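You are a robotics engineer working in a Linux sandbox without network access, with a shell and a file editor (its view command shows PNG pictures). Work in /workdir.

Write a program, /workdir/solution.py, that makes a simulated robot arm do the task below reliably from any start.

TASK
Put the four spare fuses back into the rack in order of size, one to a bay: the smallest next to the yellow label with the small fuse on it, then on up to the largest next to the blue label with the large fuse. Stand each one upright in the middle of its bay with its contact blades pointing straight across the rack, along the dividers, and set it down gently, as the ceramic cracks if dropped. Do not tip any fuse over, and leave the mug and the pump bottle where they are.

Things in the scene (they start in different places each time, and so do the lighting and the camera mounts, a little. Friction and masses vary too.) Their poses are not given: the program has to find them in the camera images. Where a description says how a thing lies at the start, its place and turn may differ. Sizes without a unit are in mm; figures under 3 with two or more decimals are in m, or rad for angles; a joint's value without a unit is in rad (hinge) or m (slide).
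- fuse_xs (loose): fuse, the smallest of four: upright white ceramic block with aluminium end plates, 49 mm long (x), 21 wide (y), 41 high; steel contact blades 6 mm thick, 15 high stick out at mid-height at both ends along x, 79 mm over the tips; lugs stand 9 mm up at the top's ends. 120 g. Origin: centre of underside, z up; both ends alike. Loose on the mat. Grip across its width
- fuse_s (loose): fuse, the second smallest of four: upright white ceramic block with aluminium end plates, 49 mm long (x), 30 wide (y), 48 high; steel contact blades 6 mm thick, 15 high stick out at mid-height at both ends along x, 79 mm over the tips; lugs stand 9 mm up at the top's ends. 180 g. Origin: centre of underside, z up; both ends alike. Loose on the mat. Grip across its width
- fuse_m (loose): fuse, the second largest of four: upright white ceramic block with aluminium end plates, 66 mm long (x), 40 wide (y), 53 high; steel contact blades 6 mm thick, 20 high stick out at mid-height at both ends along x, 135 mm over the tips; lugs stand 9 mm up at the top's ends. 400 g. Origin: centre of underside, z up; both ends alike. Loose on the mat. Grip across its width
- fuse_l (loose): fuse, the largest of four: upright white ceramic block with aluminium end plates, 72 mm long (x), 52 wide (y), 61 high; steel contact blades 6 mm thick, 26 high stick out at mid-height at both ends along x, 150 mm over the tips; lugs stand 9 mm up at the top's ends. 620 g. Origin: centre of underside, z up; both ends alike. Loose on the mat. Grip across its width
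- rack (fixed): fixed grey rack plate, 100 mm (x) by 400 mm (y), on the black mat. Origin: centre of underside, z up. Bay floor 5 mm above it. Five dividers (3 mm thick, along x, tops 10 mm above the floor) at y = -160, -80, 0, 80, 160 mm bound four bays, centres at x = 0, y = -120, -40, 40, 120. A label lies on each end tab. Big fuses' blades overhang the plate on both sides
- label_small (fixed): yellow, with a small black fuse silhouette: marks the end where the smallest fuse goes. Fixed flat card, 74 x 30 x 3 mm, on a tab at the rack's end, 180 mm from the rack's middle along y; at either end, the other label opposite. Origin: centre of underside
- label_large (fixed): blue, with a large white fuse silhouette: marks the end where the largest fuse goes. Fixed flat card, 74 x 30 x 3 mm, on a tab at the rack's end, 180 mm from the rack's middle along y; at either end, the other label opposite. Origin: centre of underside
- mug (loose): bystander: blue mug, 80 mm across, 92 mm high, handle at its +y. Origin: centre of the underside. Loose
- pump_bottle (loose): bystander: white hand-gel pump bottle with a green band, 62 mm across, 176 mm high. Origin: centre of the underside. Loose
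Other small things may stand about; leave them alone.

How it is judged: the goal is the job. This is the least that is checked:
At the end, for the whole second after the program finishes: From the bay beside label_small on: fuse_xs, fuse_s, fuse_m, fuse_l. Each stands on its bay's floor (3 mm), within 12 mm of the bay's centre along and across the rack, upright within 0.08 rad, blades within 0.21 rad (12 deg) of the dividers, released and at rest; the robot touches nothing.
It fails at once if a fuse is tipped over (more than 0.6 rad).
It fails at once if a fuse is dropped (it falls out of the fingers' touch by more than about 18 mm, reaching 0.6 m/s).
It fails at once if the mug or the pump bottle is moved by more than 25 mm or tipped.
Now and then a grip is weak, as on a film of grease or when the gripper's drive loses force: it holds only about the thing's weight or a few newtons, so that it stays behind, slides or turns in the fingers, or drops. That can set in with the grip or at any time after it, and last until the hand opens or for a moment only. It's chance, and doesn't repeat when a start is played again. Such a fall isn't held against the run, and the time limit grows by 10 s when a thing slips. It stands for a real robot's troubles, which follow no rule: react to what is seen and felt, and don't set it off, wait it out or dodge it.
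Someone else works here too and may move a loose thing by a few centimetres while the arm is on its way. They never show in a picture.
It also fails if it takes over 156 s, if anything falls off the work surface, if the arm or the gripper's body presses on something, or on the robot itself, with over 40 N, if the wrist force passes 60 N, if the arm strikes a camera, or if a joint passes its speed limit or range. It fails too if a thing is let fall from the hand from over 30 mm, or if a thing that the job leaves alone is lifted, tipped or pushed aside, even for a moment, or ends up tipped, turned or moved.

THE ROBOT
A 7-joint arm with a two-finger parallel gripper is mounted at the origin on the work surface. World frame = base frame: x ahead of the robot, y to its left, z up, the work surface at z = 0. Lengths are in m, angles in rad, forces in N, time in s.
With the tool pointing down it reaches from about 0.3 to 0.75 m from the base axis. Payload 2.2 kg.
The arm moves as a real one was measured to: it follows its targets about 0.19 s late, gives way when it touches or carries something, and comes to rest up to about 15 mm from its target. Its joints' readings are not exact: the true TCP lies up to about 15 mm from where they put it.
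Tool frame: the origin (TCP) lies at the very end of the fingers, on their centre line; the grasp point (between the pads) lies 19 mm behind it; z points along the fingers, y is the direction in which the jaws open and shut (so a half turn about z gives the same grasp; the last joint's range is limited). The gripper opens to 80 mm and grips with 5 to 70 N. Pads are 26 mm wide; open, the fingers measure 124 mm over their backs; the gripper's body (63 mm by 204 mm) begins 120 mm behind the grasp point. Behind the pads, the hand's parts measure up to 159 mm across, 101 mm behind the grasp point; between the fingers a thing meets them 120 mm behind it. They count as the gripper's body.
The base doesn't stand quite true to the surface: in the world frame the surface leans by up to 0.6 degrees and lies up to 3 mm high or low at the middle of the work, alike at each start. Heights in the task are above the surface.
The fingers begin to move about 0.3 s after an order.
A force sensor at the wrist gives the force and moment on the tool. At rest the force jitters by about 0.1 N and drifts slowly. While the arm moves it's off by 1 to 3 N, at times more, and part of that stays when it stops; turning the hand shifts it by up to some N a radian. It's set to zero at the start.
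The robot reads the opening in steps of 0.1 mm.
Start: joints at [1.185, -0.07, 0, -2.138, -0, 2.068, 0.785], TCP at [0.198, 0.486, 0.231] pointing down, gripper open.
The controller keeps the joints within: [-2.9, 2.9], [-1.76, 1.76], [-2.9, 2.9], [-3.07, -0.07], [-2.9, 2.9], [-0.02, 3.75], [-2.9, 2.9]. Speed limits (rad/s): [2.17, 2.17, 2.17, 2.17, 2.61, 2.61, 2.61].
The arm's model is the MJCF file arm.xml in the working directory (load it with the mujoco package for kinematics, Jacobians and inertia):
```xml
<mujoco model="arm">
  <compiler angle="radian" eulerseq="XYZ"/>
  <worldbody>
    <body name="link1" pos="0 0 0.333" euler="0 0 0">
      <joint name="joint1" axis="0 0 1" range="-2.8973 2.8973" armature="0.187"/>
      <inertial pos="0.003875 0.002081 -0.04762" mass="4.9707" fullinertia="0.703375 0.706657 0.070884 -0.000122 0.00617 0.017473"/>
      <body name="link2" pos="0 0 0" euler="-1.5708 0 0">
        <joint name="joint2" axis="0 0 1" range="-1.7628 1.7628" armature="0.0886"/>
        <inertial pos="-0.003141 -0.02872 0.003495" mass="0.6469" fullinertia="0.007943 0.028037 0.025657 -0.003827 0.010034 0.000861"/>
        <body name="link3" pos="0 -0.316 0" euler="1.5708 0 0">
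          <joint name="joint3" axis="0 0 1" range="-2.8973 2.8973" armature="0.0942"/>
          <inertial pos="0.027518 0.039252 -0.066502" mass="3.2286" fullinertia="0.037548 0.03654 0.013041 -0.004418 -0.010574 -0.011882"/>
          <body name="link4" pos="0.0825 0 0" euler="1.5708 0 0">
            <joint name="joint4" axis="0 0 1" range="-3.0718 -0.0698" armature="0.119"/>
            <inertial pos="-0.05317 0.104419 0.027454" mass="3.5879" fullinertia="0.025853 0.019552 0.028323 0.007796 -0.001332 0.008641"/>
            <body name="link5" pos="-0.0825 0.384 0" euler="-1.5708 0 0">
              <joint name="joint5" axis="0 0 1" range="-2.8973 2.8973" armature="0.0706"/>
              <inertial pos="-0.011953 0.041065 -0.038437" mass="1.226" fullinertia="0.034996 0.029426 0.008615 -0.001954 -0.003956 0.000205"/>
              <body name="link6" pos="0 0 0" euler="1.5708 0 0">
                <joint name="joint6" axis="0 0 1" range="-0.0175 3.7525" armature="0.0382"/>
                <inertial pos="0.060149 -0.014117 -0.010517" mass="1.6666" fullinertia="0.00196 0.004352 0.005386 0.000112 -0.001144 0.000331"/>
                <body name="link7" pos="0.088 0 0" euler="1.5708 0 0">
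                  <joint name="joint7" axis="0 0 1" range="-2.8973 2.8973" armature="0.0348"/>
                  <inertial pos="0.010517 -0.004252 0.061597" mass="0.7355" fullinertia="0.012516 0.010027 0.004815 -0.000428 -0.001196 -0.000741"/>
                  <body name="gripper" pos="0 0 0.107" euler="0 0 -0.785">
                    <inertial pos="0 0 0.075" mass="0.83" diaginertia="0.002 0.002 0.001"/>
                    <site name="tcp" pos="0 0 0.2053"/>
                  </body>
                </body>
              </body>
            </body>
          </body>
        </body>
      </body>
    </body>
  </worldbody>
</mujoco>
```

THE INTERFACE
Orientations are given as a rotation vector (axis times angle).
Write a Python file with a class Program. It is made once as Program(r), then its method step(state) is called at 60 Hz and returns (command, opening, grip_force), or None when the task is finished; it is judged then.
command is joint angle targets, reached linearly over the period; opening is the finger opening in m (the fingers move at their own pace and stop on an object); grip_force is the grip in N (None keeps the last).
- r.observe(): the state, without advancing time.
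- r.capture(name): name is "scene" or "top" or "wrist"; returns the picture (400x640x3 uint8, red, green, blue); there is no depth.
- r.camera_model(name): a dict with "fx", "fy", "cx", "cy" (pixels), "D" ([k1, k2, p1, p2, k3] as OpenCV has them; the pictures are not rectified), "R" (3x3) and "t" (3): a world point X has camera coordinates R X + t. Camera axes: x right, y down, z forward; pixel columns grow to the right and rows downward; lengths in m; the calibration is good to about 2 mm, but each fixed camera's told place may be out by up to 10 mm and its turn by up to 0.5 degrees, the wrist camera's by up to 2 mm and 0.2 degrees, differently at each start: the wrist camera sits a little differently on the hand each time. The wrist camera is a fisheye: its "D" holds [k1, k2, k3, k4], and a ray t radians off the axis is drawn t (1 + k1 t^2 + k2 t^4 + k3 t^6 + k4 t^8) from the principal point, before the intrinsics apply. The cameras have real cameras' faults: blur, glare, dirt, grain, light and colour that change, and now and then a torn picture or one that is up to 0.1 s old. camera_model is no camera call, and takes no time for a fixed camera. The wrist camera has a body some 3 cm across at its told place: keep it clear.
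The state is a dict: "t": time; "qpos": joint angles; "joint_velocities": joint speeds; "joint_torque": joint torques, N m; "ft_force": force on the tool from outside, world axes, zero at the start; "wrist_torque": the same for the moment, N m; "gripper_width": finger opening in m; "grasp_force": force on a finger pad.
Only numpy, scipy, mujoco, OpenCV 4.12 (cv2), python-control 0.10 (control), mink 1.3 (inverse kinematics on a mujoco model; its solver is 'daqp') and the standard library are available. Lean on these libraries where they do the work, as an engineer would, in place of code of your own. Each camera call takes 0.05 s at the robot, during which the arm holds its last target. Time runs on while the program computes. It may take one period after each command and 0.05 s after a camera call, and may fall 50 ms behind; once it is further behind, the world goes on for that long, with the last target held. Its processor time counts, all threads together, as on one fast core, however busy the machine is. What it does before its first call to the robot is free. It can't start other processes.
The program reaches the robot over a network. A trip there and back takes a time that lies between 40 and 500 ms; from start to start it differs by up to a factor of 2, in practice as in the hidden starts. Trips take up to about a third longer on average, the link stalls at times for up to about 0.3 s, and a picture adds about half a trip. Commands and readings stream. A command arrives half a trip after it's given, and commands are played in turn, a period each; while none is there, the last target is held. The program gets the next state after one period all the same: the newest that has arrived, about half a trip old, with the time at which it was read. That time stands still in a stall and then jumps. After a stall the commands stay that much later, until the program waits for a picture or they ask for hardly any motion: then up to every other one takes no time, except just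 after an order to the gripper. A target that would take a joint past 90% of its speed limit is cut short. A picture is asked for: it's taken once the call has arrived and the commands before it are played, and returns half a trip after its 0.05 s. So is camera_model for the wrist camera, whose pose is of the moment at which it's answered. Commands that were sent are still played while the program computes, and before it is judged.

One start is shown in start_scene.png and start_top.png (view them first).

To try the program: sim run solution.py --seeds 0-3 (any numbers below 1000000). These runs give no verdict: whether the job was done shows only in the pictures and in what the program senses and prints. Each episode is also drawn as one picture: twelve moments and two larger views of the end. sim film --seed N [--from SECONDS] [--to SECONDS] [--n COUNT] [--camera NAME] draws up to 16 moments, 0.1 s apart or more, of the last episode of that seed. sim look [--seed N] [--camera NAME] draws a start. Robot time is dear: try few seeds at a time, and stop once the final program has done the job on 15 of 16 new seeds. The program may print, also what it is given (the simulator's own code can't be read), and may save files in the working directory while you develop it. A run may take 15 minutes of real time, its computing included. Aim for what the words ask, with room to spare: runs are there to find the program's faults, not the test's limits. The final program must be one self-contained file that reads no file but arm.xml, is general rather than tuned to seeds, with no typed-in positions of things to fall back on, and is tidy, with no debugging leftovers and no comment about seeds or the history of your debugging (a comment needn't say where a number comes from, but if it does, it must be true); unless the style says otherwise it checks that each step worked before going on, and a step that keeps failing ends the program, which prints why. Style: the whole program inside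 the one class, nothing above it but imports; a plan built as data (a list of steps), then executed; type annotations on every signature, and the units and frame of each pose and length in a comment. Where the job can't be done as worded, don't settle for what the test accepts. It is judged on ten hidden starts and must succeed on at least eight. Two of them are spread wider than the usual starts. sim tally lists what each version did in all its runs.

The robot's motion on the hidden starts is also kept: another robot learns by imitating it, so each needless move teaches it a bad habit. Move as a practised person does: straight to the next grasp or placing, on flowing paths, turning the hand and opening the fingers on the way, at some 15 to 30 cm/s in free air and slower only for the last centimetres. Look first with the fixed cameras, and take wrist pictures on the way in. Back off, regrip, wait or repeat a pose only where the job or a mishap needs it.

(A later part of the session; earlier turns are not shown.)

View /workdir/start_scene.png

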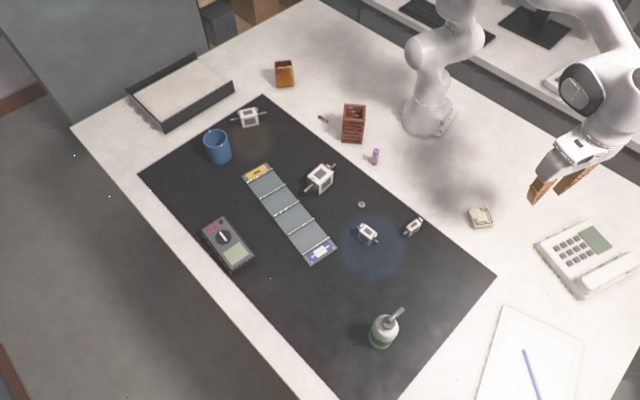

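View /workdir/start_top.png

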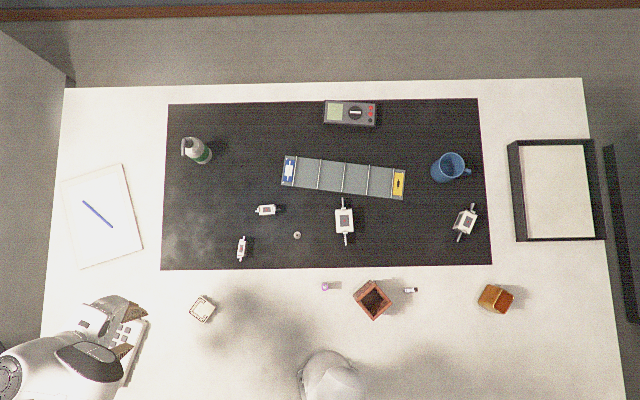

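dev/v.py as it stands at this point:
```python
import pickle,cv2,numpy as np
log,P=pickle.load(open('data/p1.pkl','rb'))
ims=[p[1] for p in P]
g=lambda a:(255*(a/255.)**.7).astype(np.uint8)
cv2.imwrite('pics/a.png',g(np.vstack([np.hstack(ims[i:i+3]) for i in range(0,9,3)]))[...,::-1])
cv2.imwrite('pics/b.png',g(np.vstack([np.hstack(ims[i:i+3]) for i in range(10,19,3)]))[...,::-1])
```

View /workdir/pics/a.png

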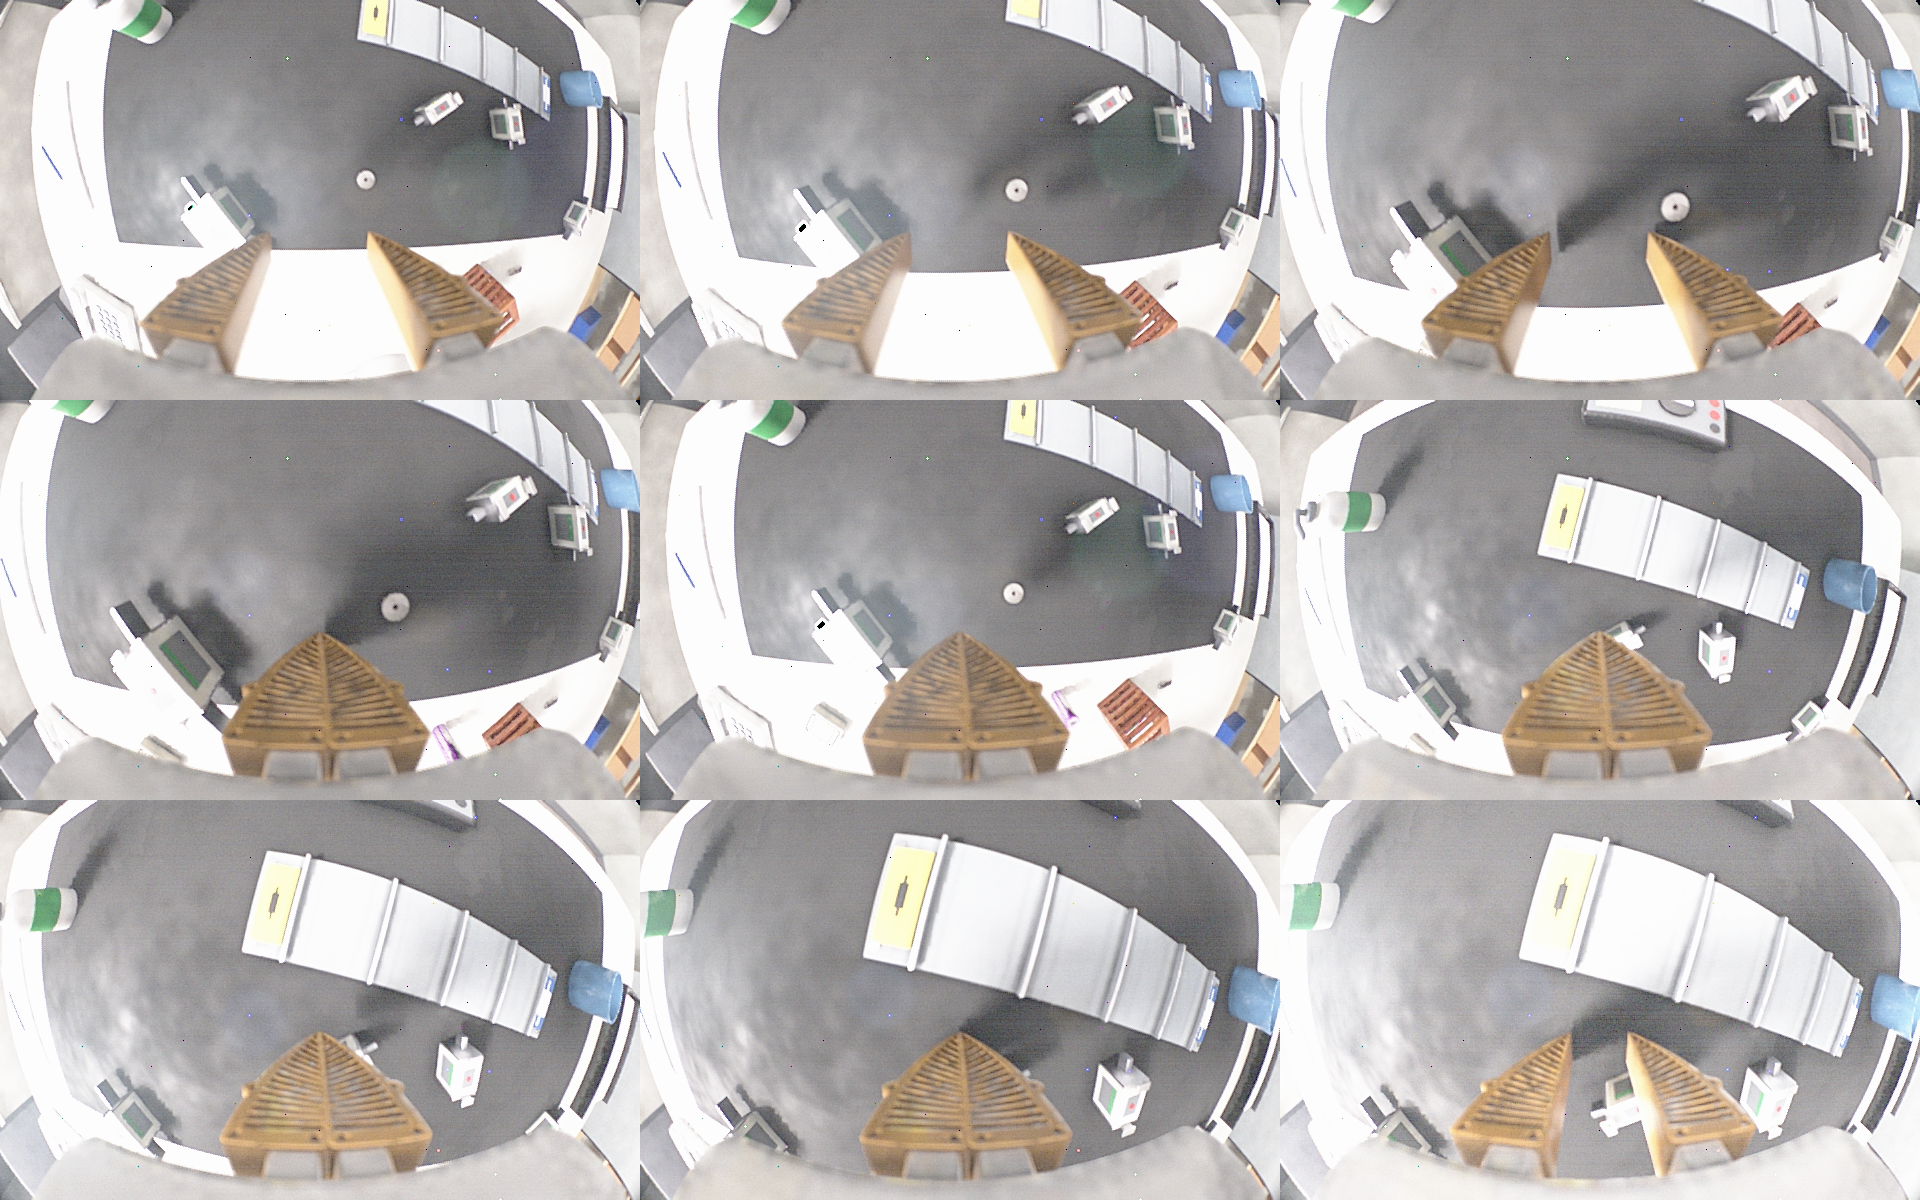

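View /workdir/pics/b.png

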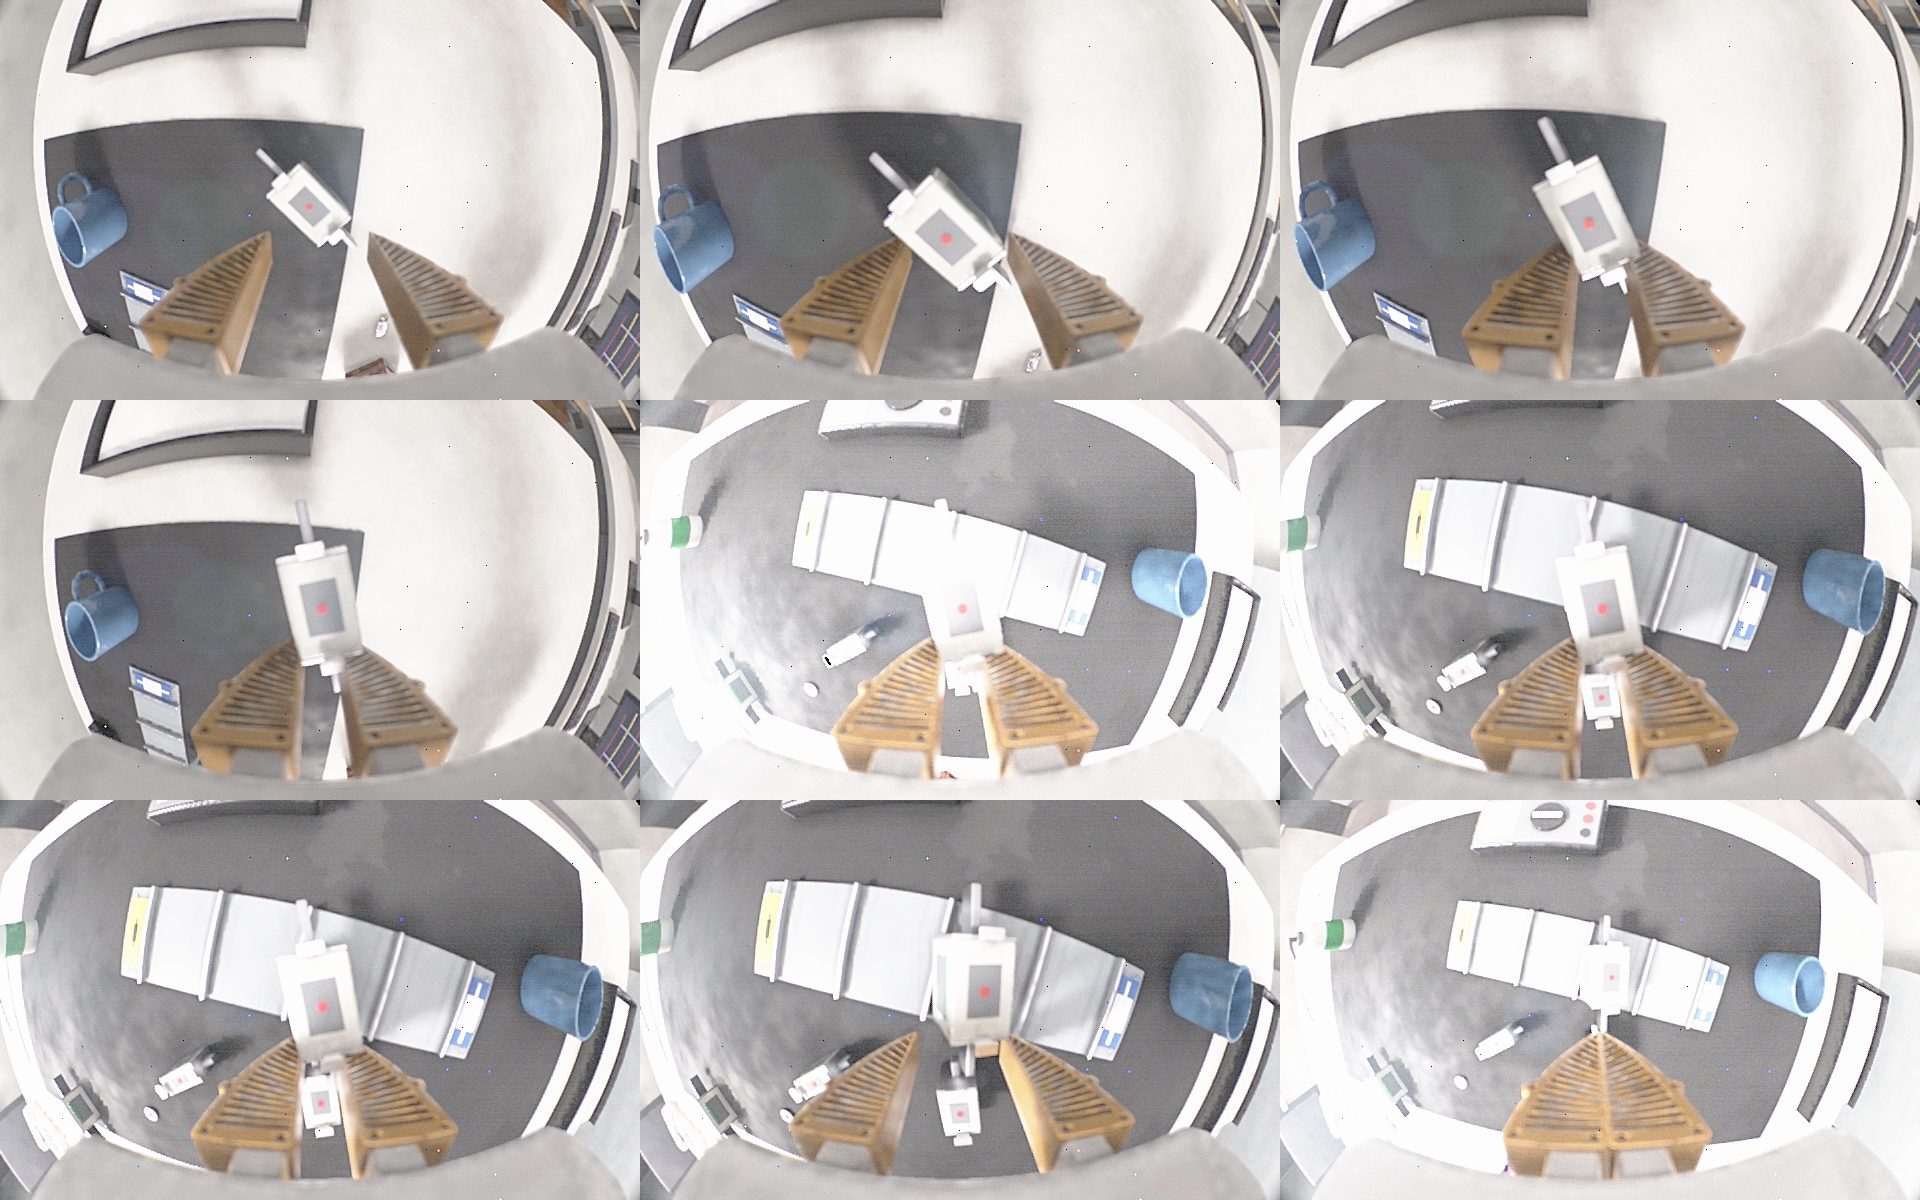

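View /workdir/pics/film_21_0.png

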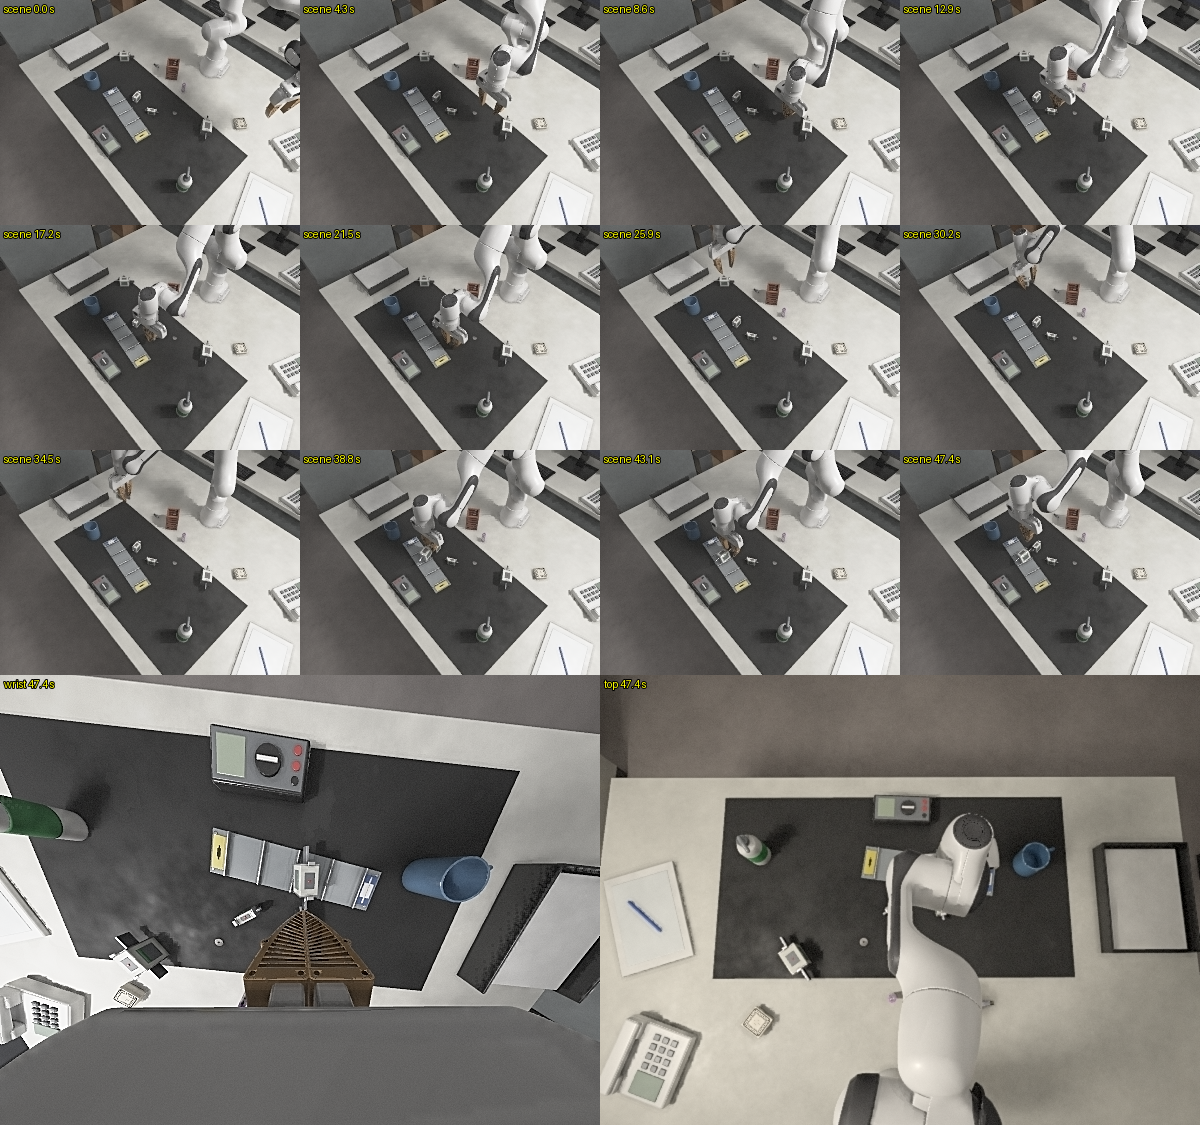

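```bash
cd /workdir; cat > dev/v.py <<'E'
import pickle,cv2,numpy as np,mujoco
import matplotlib; matplotlib.use('Agg'); import matplotlib.pyplot as plt
log,P=pickle.load(open('data/p1.pkl','rb'))
M=mujoco.MjModel.from_xml_path('arm.xml');D=mujoco.MjData(M)
def fk(q): D.qpos[:]=q; mujoco.mj_kinematics(M,D); return D.site_xpos[0].copy()
t=np.array([l[0]['t'] for l in log]);q=np.array([l[0]['qpos'] for l in log]);c=np.array([l[1] for l in log])
p=np.array([fk(a) for a in q]);pc=np.array([l[2][:3] for l in log])
f,a=plt.subplots(6,1,figsize=(20,20))
for k in (0,18):
    e=q[k:]-c[:len(c)-k]
a[0].plot(t[18:],e);a[0].set_ylim(-.04,.04);a[0].legend(range(1,8))
a[1].plot(t[18:],p[18:]-pc[:-18]);a[1].set_ylim(-.02,.02)
a[2].plot(t,p);a[2].plot(t,pc,'--')
a[3].plot(t,[l[0]['ft_force'] for l in log]);a[4].plot(t,[l[0]['wrist_torque'] for l in log])
a[5].plot(t,[(l[0]['gripper_width']*1000,l[0]['grasp_force'],l[3]*1000) for l in log])
for x in a:x.grid()
plt.tight_layout();plt.savefig('pics/a.png',dpi=90)
for k in range(8,26,2): print(k,np.round(np.std((q[k:]-c[:-k]),0),4))
print(np.round(np.diff(t[170:230]),3))
E
python dev/v.py
```

View /workdir/pics/a.png

```text
8 [0.0567 0.0444 0.0054 0.0381 0.     0.0471 0.0619]
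10 [0.0513 0.0411 0.0054 0.0353 0.     0.0441 0.0568]
12 [0.0458 0.0379 0.0054 0.0324 0.     0.041  0.0517]
14 [0.0404 0.0346 0.0054 0.0296 0.     0.0379 0.0466]
16 [0.0351 0.0314 0.0055 0.0269 0.     0.035  0.0415]
18 [0.03   0.0283 0.0055 0.0242 0.     0.0322 0.0366]
20 [0.0251 0.0254 0.0055 0.0216 0.     0.0297 0.0319]
22 [0.0208 0.0227 0.0055 0.0192 0.     0.0275 0.0274]
24 [0.0174 0.0205 0.0055 0.0171 0.     0.0258 0.0234]
[0.017 0.017 0.017 0.017 0.017 0.017 0.017 0.017 0.017 0.008 0.008 0.017
 0.017 0.033 0.017 0.017 0.017 0.017 0.017 0.017 0.017 0.017 0.358 0.017
 0.017 0.017 0.017 0.008 0.008 0.017 0.017 0.033 0.025 0.017 0.017 0.017
 0.017 0.017 0.017 0.017 0.017 0.017 0.017 0.017 0.017 0.017 0.017 0.017
 0.017 0.017 0.017 0.017 0.017 0.017 0.017 0.008 0.017 0.017 0.017]
```

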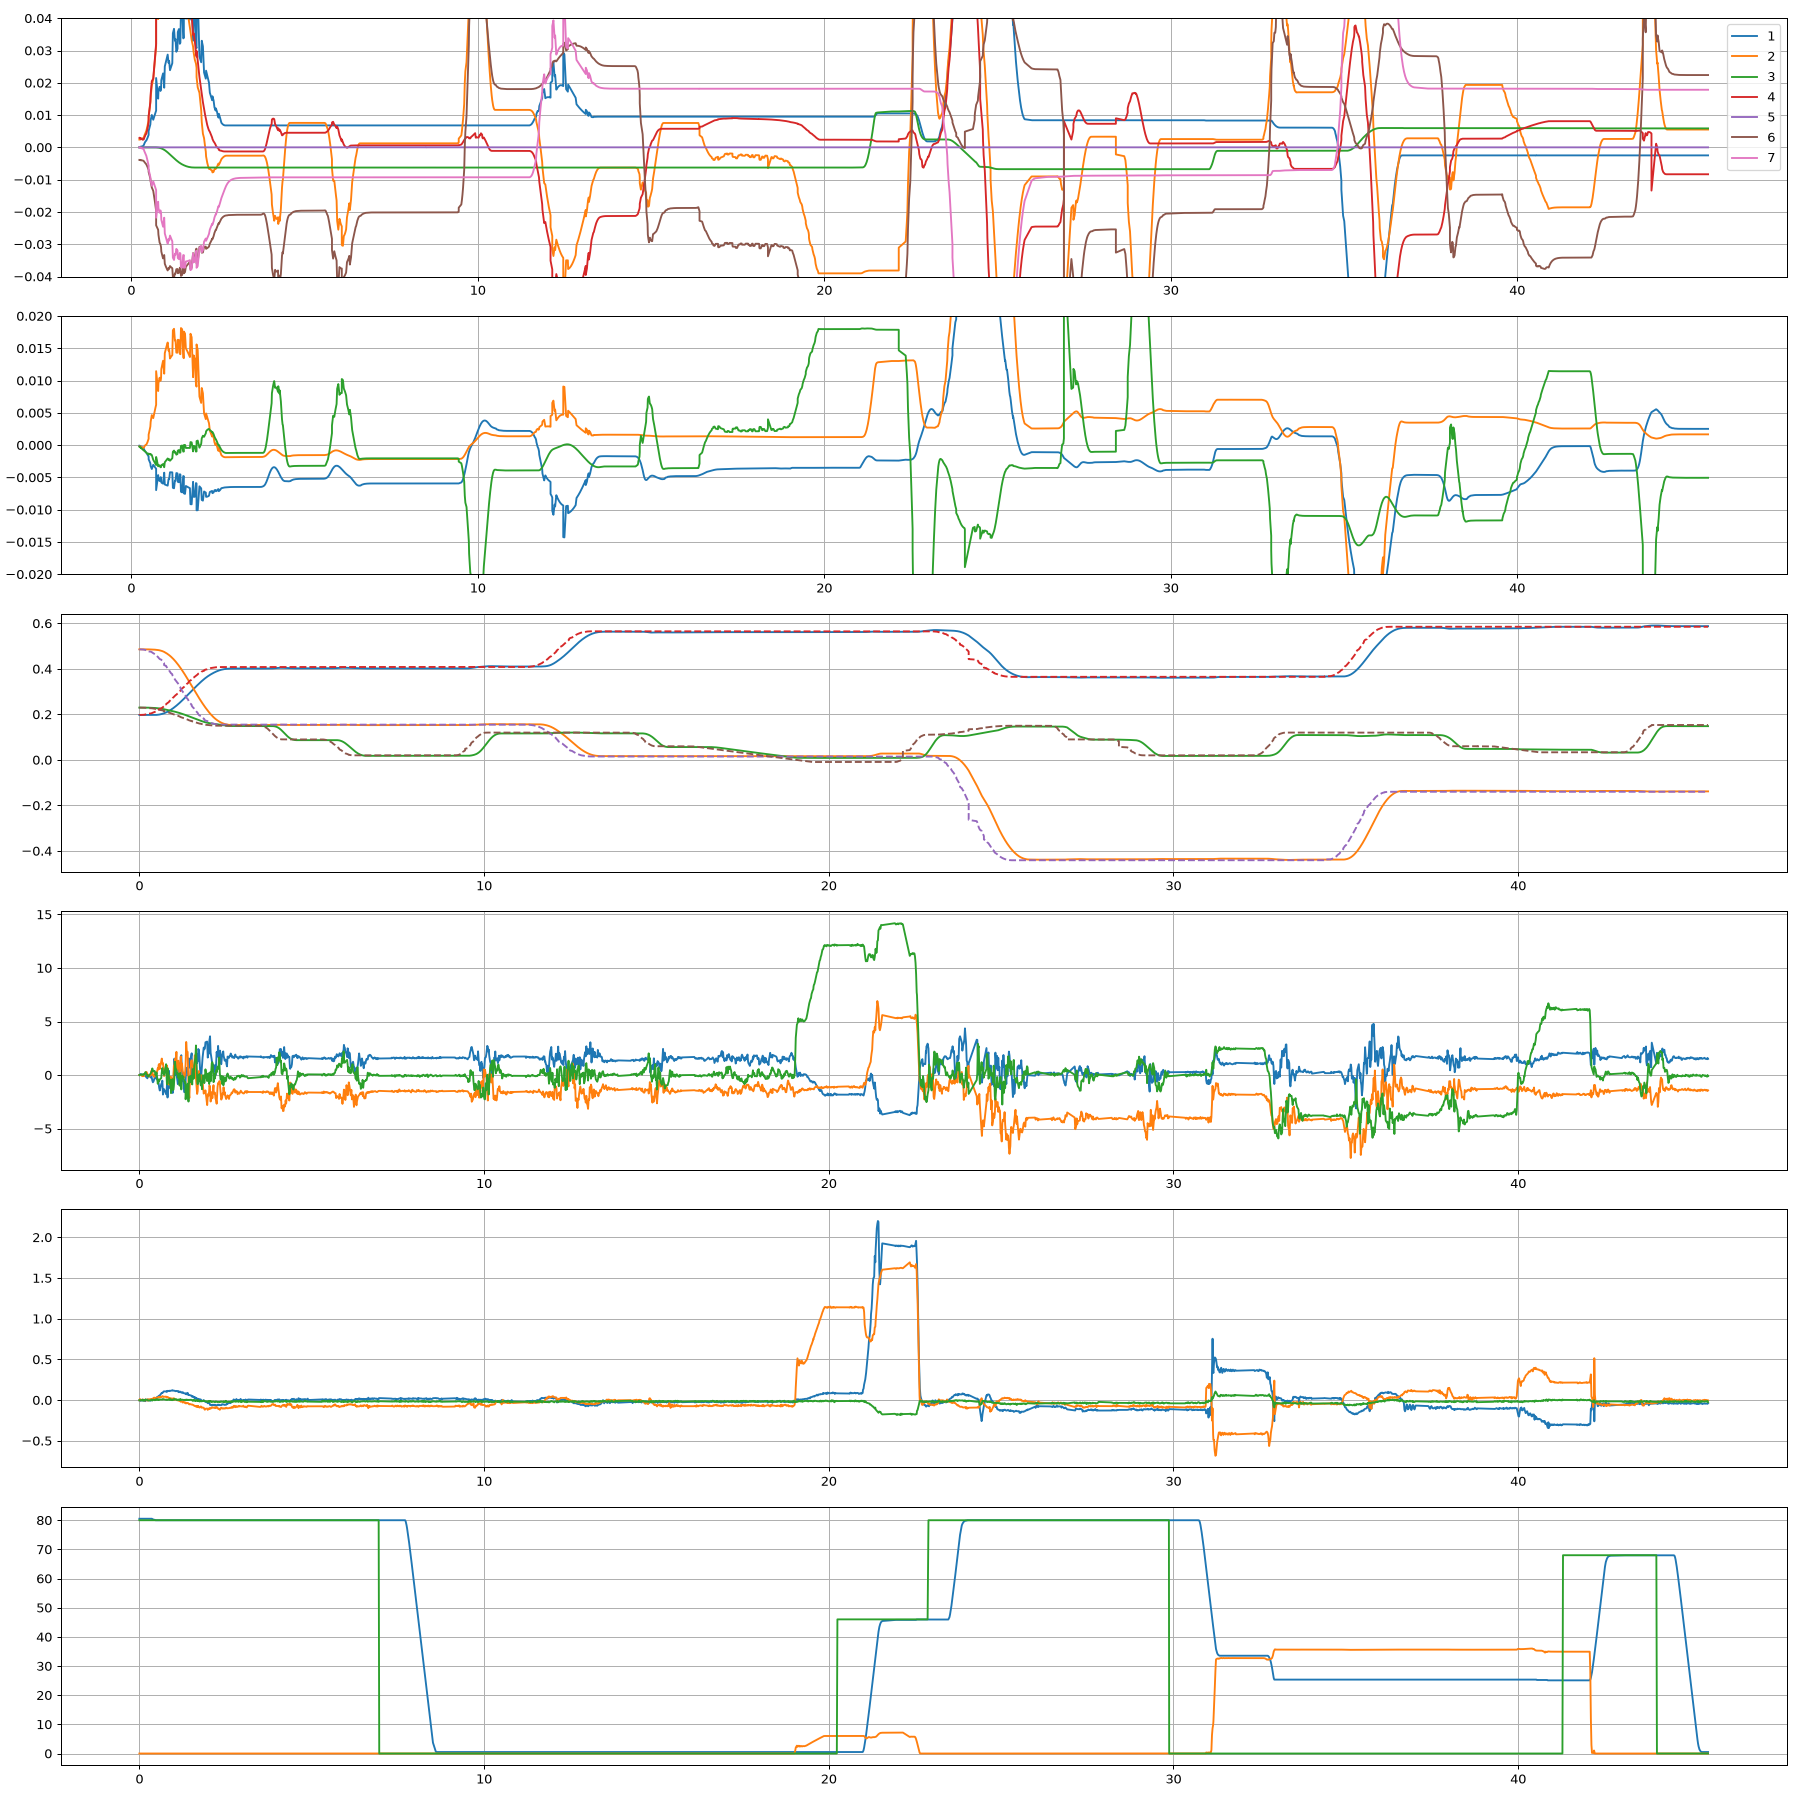

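```bash
cd /workdir; cat > dev/v.py <<'E'
import pickle,cv2,numpy as np,mujoco
import matplotlib; matplotlib.use('Agg'); import matplotlib.pyplot as plt
np.set_printoptions(precision=3,suppress=True,linewidth=200)
log,P=pickle.load(open('data/p1.pkl','rb'))
M=mujoco.MjModel.from_xml_path('arm.xml');D=mujoco.MjData(M)
def jac(q):
    D.qpos[:]=q; mujoco.mj_forward(M,D); J=np.zeros((6,7)); mujoco.mj_jacSite(M,D,J[:3],J[3:],0)
    Jf=np.zeros((6,7)); mujoco.mj_jacBody(M,D,Jf[:3],Jf[3:],M.nbody-1); return J,Jf,D.qfrc_bias.copy()
t=np.array([l[0]['t'] for l in log]);q=np.array([l[0]['qpos'] for l in log]);c=np.array([l[1] for l in log])
v=np.array([l[0]['joint_velocities'] for l in log])
for tag,im,m,o,o2,t0 in P:
    i=np.searchsorted(t,t0)-1; J,Jf,g=jac(o['qpos']); e=c[i]-o['qpos']
    K=np.diag([40,30,50,25,35,25,10])+Jf.T@np.diag([400,400,400,15,15,15])@Jf
    j=[np.sign(next((c[k,a]-c[k-1,a] for k in range(i,0,-1) if abs(c[k,a]-c[k-1,a])>3e-5),0)) for a in range(7)]
    print(tag.ljust(7),e*1000//1,K@e+J[2]*o['ft_force'][2],np.array(j,int),o['joint_torque']-g)
f,a=plt.subplots(3,1,figsize=(16,12))
for x,(t0,t1) in zip(a,((0,3.3),(3.3,7),(9,14))):
    s=(t>t0)&(t<t1); x.plot(t[s],v[s]); x.set_prop_cycle(None); x.plot(t[s],np.gradient(c,axis=0)[s]*60,'--'); x.grid()
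plt.savefig('pics/a.png',dpi=90)
E
python dev/v.py
```

View /workdir/pics/a.png

```text
h15     [-7.  2.  6.  1. -1. 20.  9.] [-0.473 -0.321  0.123  0.782  0.081  0.96   0.246] [-1  1  0  1  0  1  1] [-0.398 -0.343  0.156  0.774  0.122  0.956  0.423]
h9      [-7. -8.  6. -5. -1. 19.  9.] [-0.468 -1.145  0.12   0.842  0.11   0.976  0.241] [-1  1  0 -1  0  1  1] [-0.484 -1.09   0.123  0.657  0.041  0.881  0.412]
h2      [-7. -2.  6. -1. -1. 20.  9.] [-0.453 -0.809  0.132  0.921  0.137  0.978  0.241] [-1  1  0 -1  0  1  1] [-0.351 -0.68   0.152  0.851  0.117  0.935  0.275]
closed  [-7. -2.  6. -1. -1. 20.  9.] [-0.452 -0.795  0.133  0.911  0.136  0.975  0.24 ] [-1  1  0 -1  0  1  1] [-0.521 -0.696  0.246  0.781  0.18   0.996  0.318]
lift    [ -7. -12.   6.   1.  -1. -19.   9.] [-0.47  -0.935  0.12   0.382  0.1   -0.455  0.241] [-1 -1  0  1  0 -1  1] [-0.494 -0.796  0.183  0.317  0.066 -0.591  0.319]
over    [-10.   6.   6.  21.  -1. -26. -19.] [-0.576 -0.453  0.12   1.439 -0.155 -0.497 -0.404] [-1  1  0  1  0 -1 -1] [-0.345 -0.311  0.315  1.335 -0.093 -0.588 -0.361]
low     [-10.  -8.   6.  -6.  -1.  18. -19.] [-0.58  -1.331  0.114  0.789 -0.151  0.921 -0.402] [-1  1  0 -1  0  1 -1] [-0.449 -1.239  0.166  0.703 -0.15   0.863 -0.307]
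down    [-10.  39.   6.  -3.  -1.  57. -19.] [-0.577 -1.854  0.102  2.063 -0.156  2.08  -0.4  ] [-1  1  0  1  0  1 -1] [-0.48   5.06   0.194 -2.474 -0.105  1.139 -0.334]
open    [-11.  38. -12.  -2.  -1.  50. -19.] [-3.225 -2.904 -3.369  2.67   0.068  1.99  -0.14 ] [-1  1  0  1  0  1 -1] [-3.095  5.059 -3.284 -2.55  -0.004  0.757 -0.018]
h15     [ -9.   9.   6.  24.  -1. -25.   9.] [-0.724 -0.356 -0.044  1.605  0.103 -0.418  0.255] [-1  1  0  1  0 -1  1] [-0.584 -0.443  0.227  1.396  0.178 -0.495  0.304]
h9      [-9. -4.  6. -8. -1. 25.  8.] [-0.724 -0.743 -0.037  0.434  0.122  1.026  0.246] [-1  1  0 -1  0  1  1] [-0.551 -0.631  0.116  0.247  0.093  0.902  0.33 ]
h2      [-9. -3.  6. -2. -1. 20.  8.] [-0.711 -1.093 -0.015  0.995  0.154  1.012  0.248] [-1  1  0 -1  0  1  1] [-0.555 -1.037  0.153  0.9    0.062  0.947  0.286]
closed  [-9. -3.  1. -2. -1. 19.  8.] [-1.514 -2.373 -1.11   1.782  0.206  1.133  0.325] [-1  1  0 -1  0  1  1] [-1.348 -1.035 -0.872  0.72   0.235  0.857  0.313]
lift    [ -7. -18.   1.   6.  -1. -19.   7.] [-1.087 -0.934 -0.773  0.544  0.104 -0.322  0.251] [-1 -1  0  1  0 -1  1] [-0.848 -3.078 -0.63   2.073  0.13  -0.122  0.37 ]
over    [  2.  -3.  -6.  27.  -1. -29. -19.] [-0.148 -0.569 -0.547  1.619 -0.186 -0.399 -0.408] [ 1  1  0  1  0 -1 -1] [-0.009 -2.765 -0.288  3.089 -0.166 -0.142 -0.344]
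low     [  2. -20.  -6.  -3.  -1.  14. -19.] [-0.154 -1.675 -0.565  1.085 -0.198  1.032 -0.409] [ 1  1  0 -1  0  1 -1] [-0.02  -3.891 -0.352  2.494 -0.221  1.264 -0.359]
down    [  2.  18.  -6.  -9.  -1.  34. -19.] [-0.151 -0.465 -0.561  0.442 -0.194  1.065 -0.409] [ 1  1  0 -1  0  1 -1] [-0.005  3.182 -0.527 -2.163 -0.201  0.426 -0.336]
open    [  2.  -3.  -6.  -6.  -1.  21. -19.] [-0.144 -0.8   -0.558  0.533 -0.198  0.912 -0.408] [ 1  1  0 -1  0  1 -1] [ 0.028 -0.686 -0.334  0.342 -0.214  0.802 -0.258]
empty   [  2.  -6.  -6.   8.  -1. -23. -18.] [-0.143 -1.231 -0.53   0.937 -0.175 -0.524 -0.398] [ 1 -1  0  1  0 -1 -1] [ 0.087 -1.24  -0.341  0.8   -0.21  -0.628 -0.279]
```

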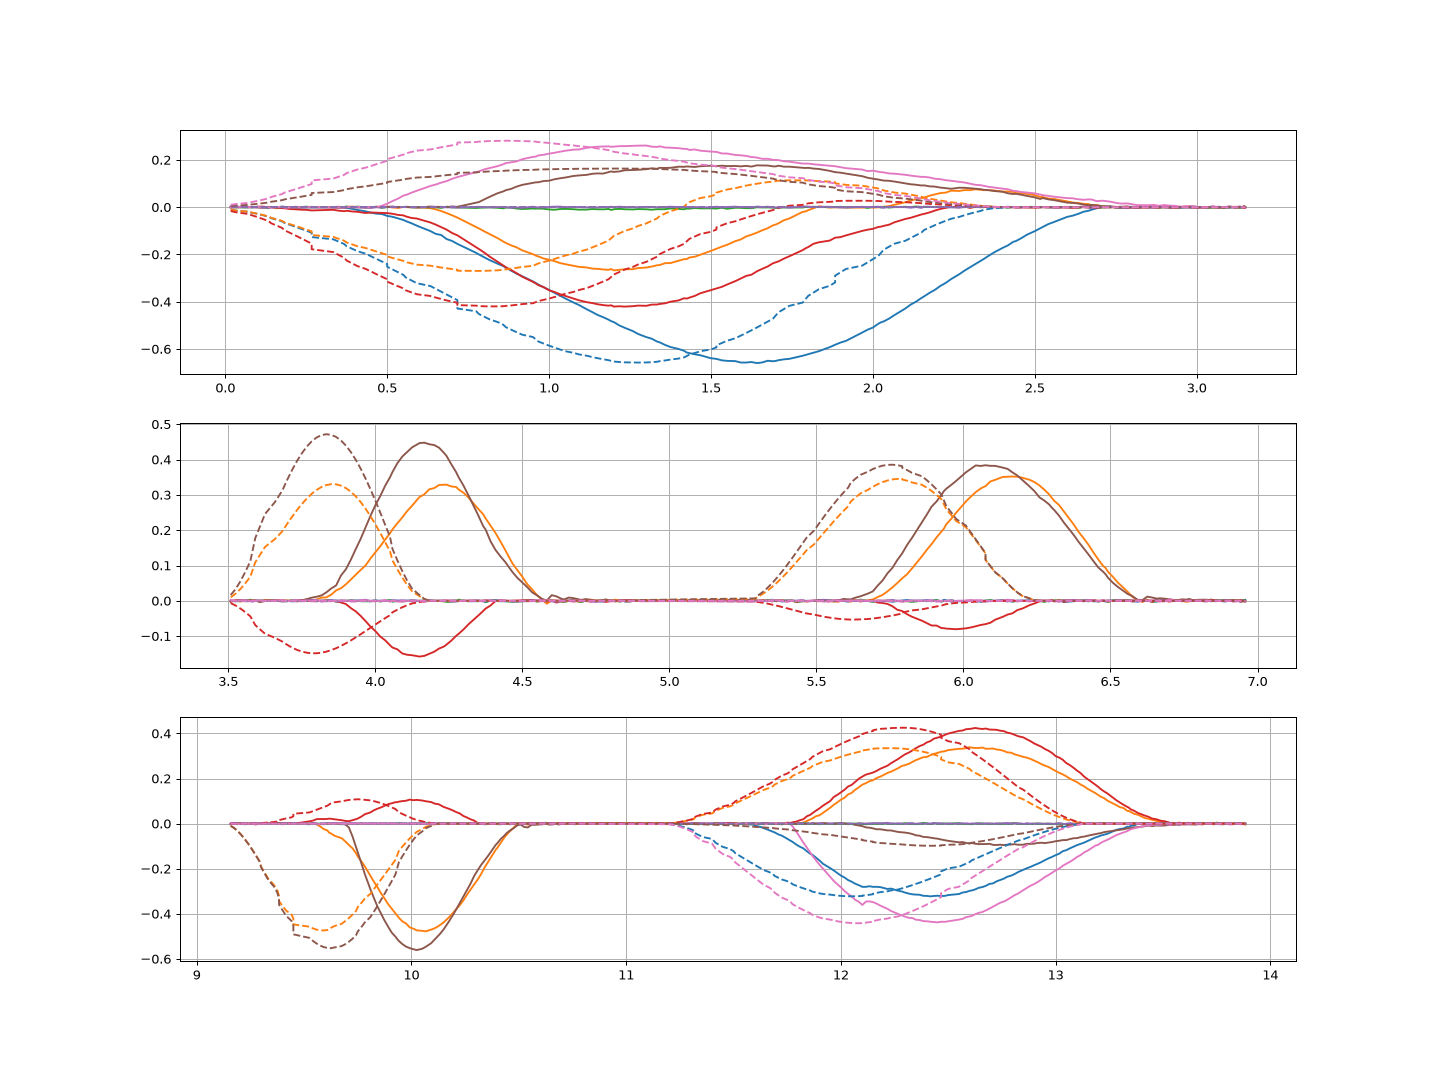

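```bash
cd /workdir; cat > dev/v.py <<'E'
import pickle,cv2,numpy as np,mujoco
from scipy.signal import savgol_filter
import matplotlib; matplotlib.use('Agg'); import matplotlib.pyplot as plt
np.set_printoptions(precision=3,suppress=True,linewidth=200)
log,P=pickle.load(open('data/p1.pkl','rb'))
M=mujoco.MjModel.from_xml_path('arm.xml');D=mujoco.MjData(M)
t=np.array([l[0]['t'] for l in log]);q=np.array([l[0]['qpos'] for l in log])
v=np.array([l[0]['joint_velocities'] for l in log]);tau=np.array([l[0]['joint_torque'] for l in log])
_,u=np.unique(t,return_index=True); t,q,v,tau=t[u],q[u],v[u],tau[u]
acc=np.gradient(savgol_filter(v,9,2,axis=0),t,axis=0)
M.jnt_limited[:]=0
res=[]
for i in range(len(t)):
    D.qpos[:]=q[i];D.qvel[:]=v[i];D.qacc[:]=acc[i];mujoco.mj_inverse(M,D);res.append(tau[i]-D.qfrc_inverse)
res=np.array(res); s=(t<18.8)|((t>23)&(t<30.5))|(t>43)
f,a=plt.subplots(2,3,figsize=(18,10))
for x,j in zip(a.flat,(0,1,2,3,5,6)): x.scatter(v[s,j],res[s,j],c=t[s],s=5);x.set_title(j+1);x.grid();x.set_xlim(-.7,.7)
plt.tight_layout();plt.savefig('pics/a.png',dpi=80)
z=lambda i,x,y:cv2.resize(P[i][1][y-100:y+100,x-80:x+80],None,fx=4,fy=4,interpolation=cv2.INTER_CUBIC)
cv2.imwrite('pics/b.png',np.vstack([np.hstack([z(10,310,200),z(11,310,220),z(17,330,190)]),np.hstack([z(2,520,110),z(7,480,280),z(7,290,110)])])[...,::-1])
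E
python dev/v.py
```

View /workdir/pics/a.png

View /workdir/pics/b.png

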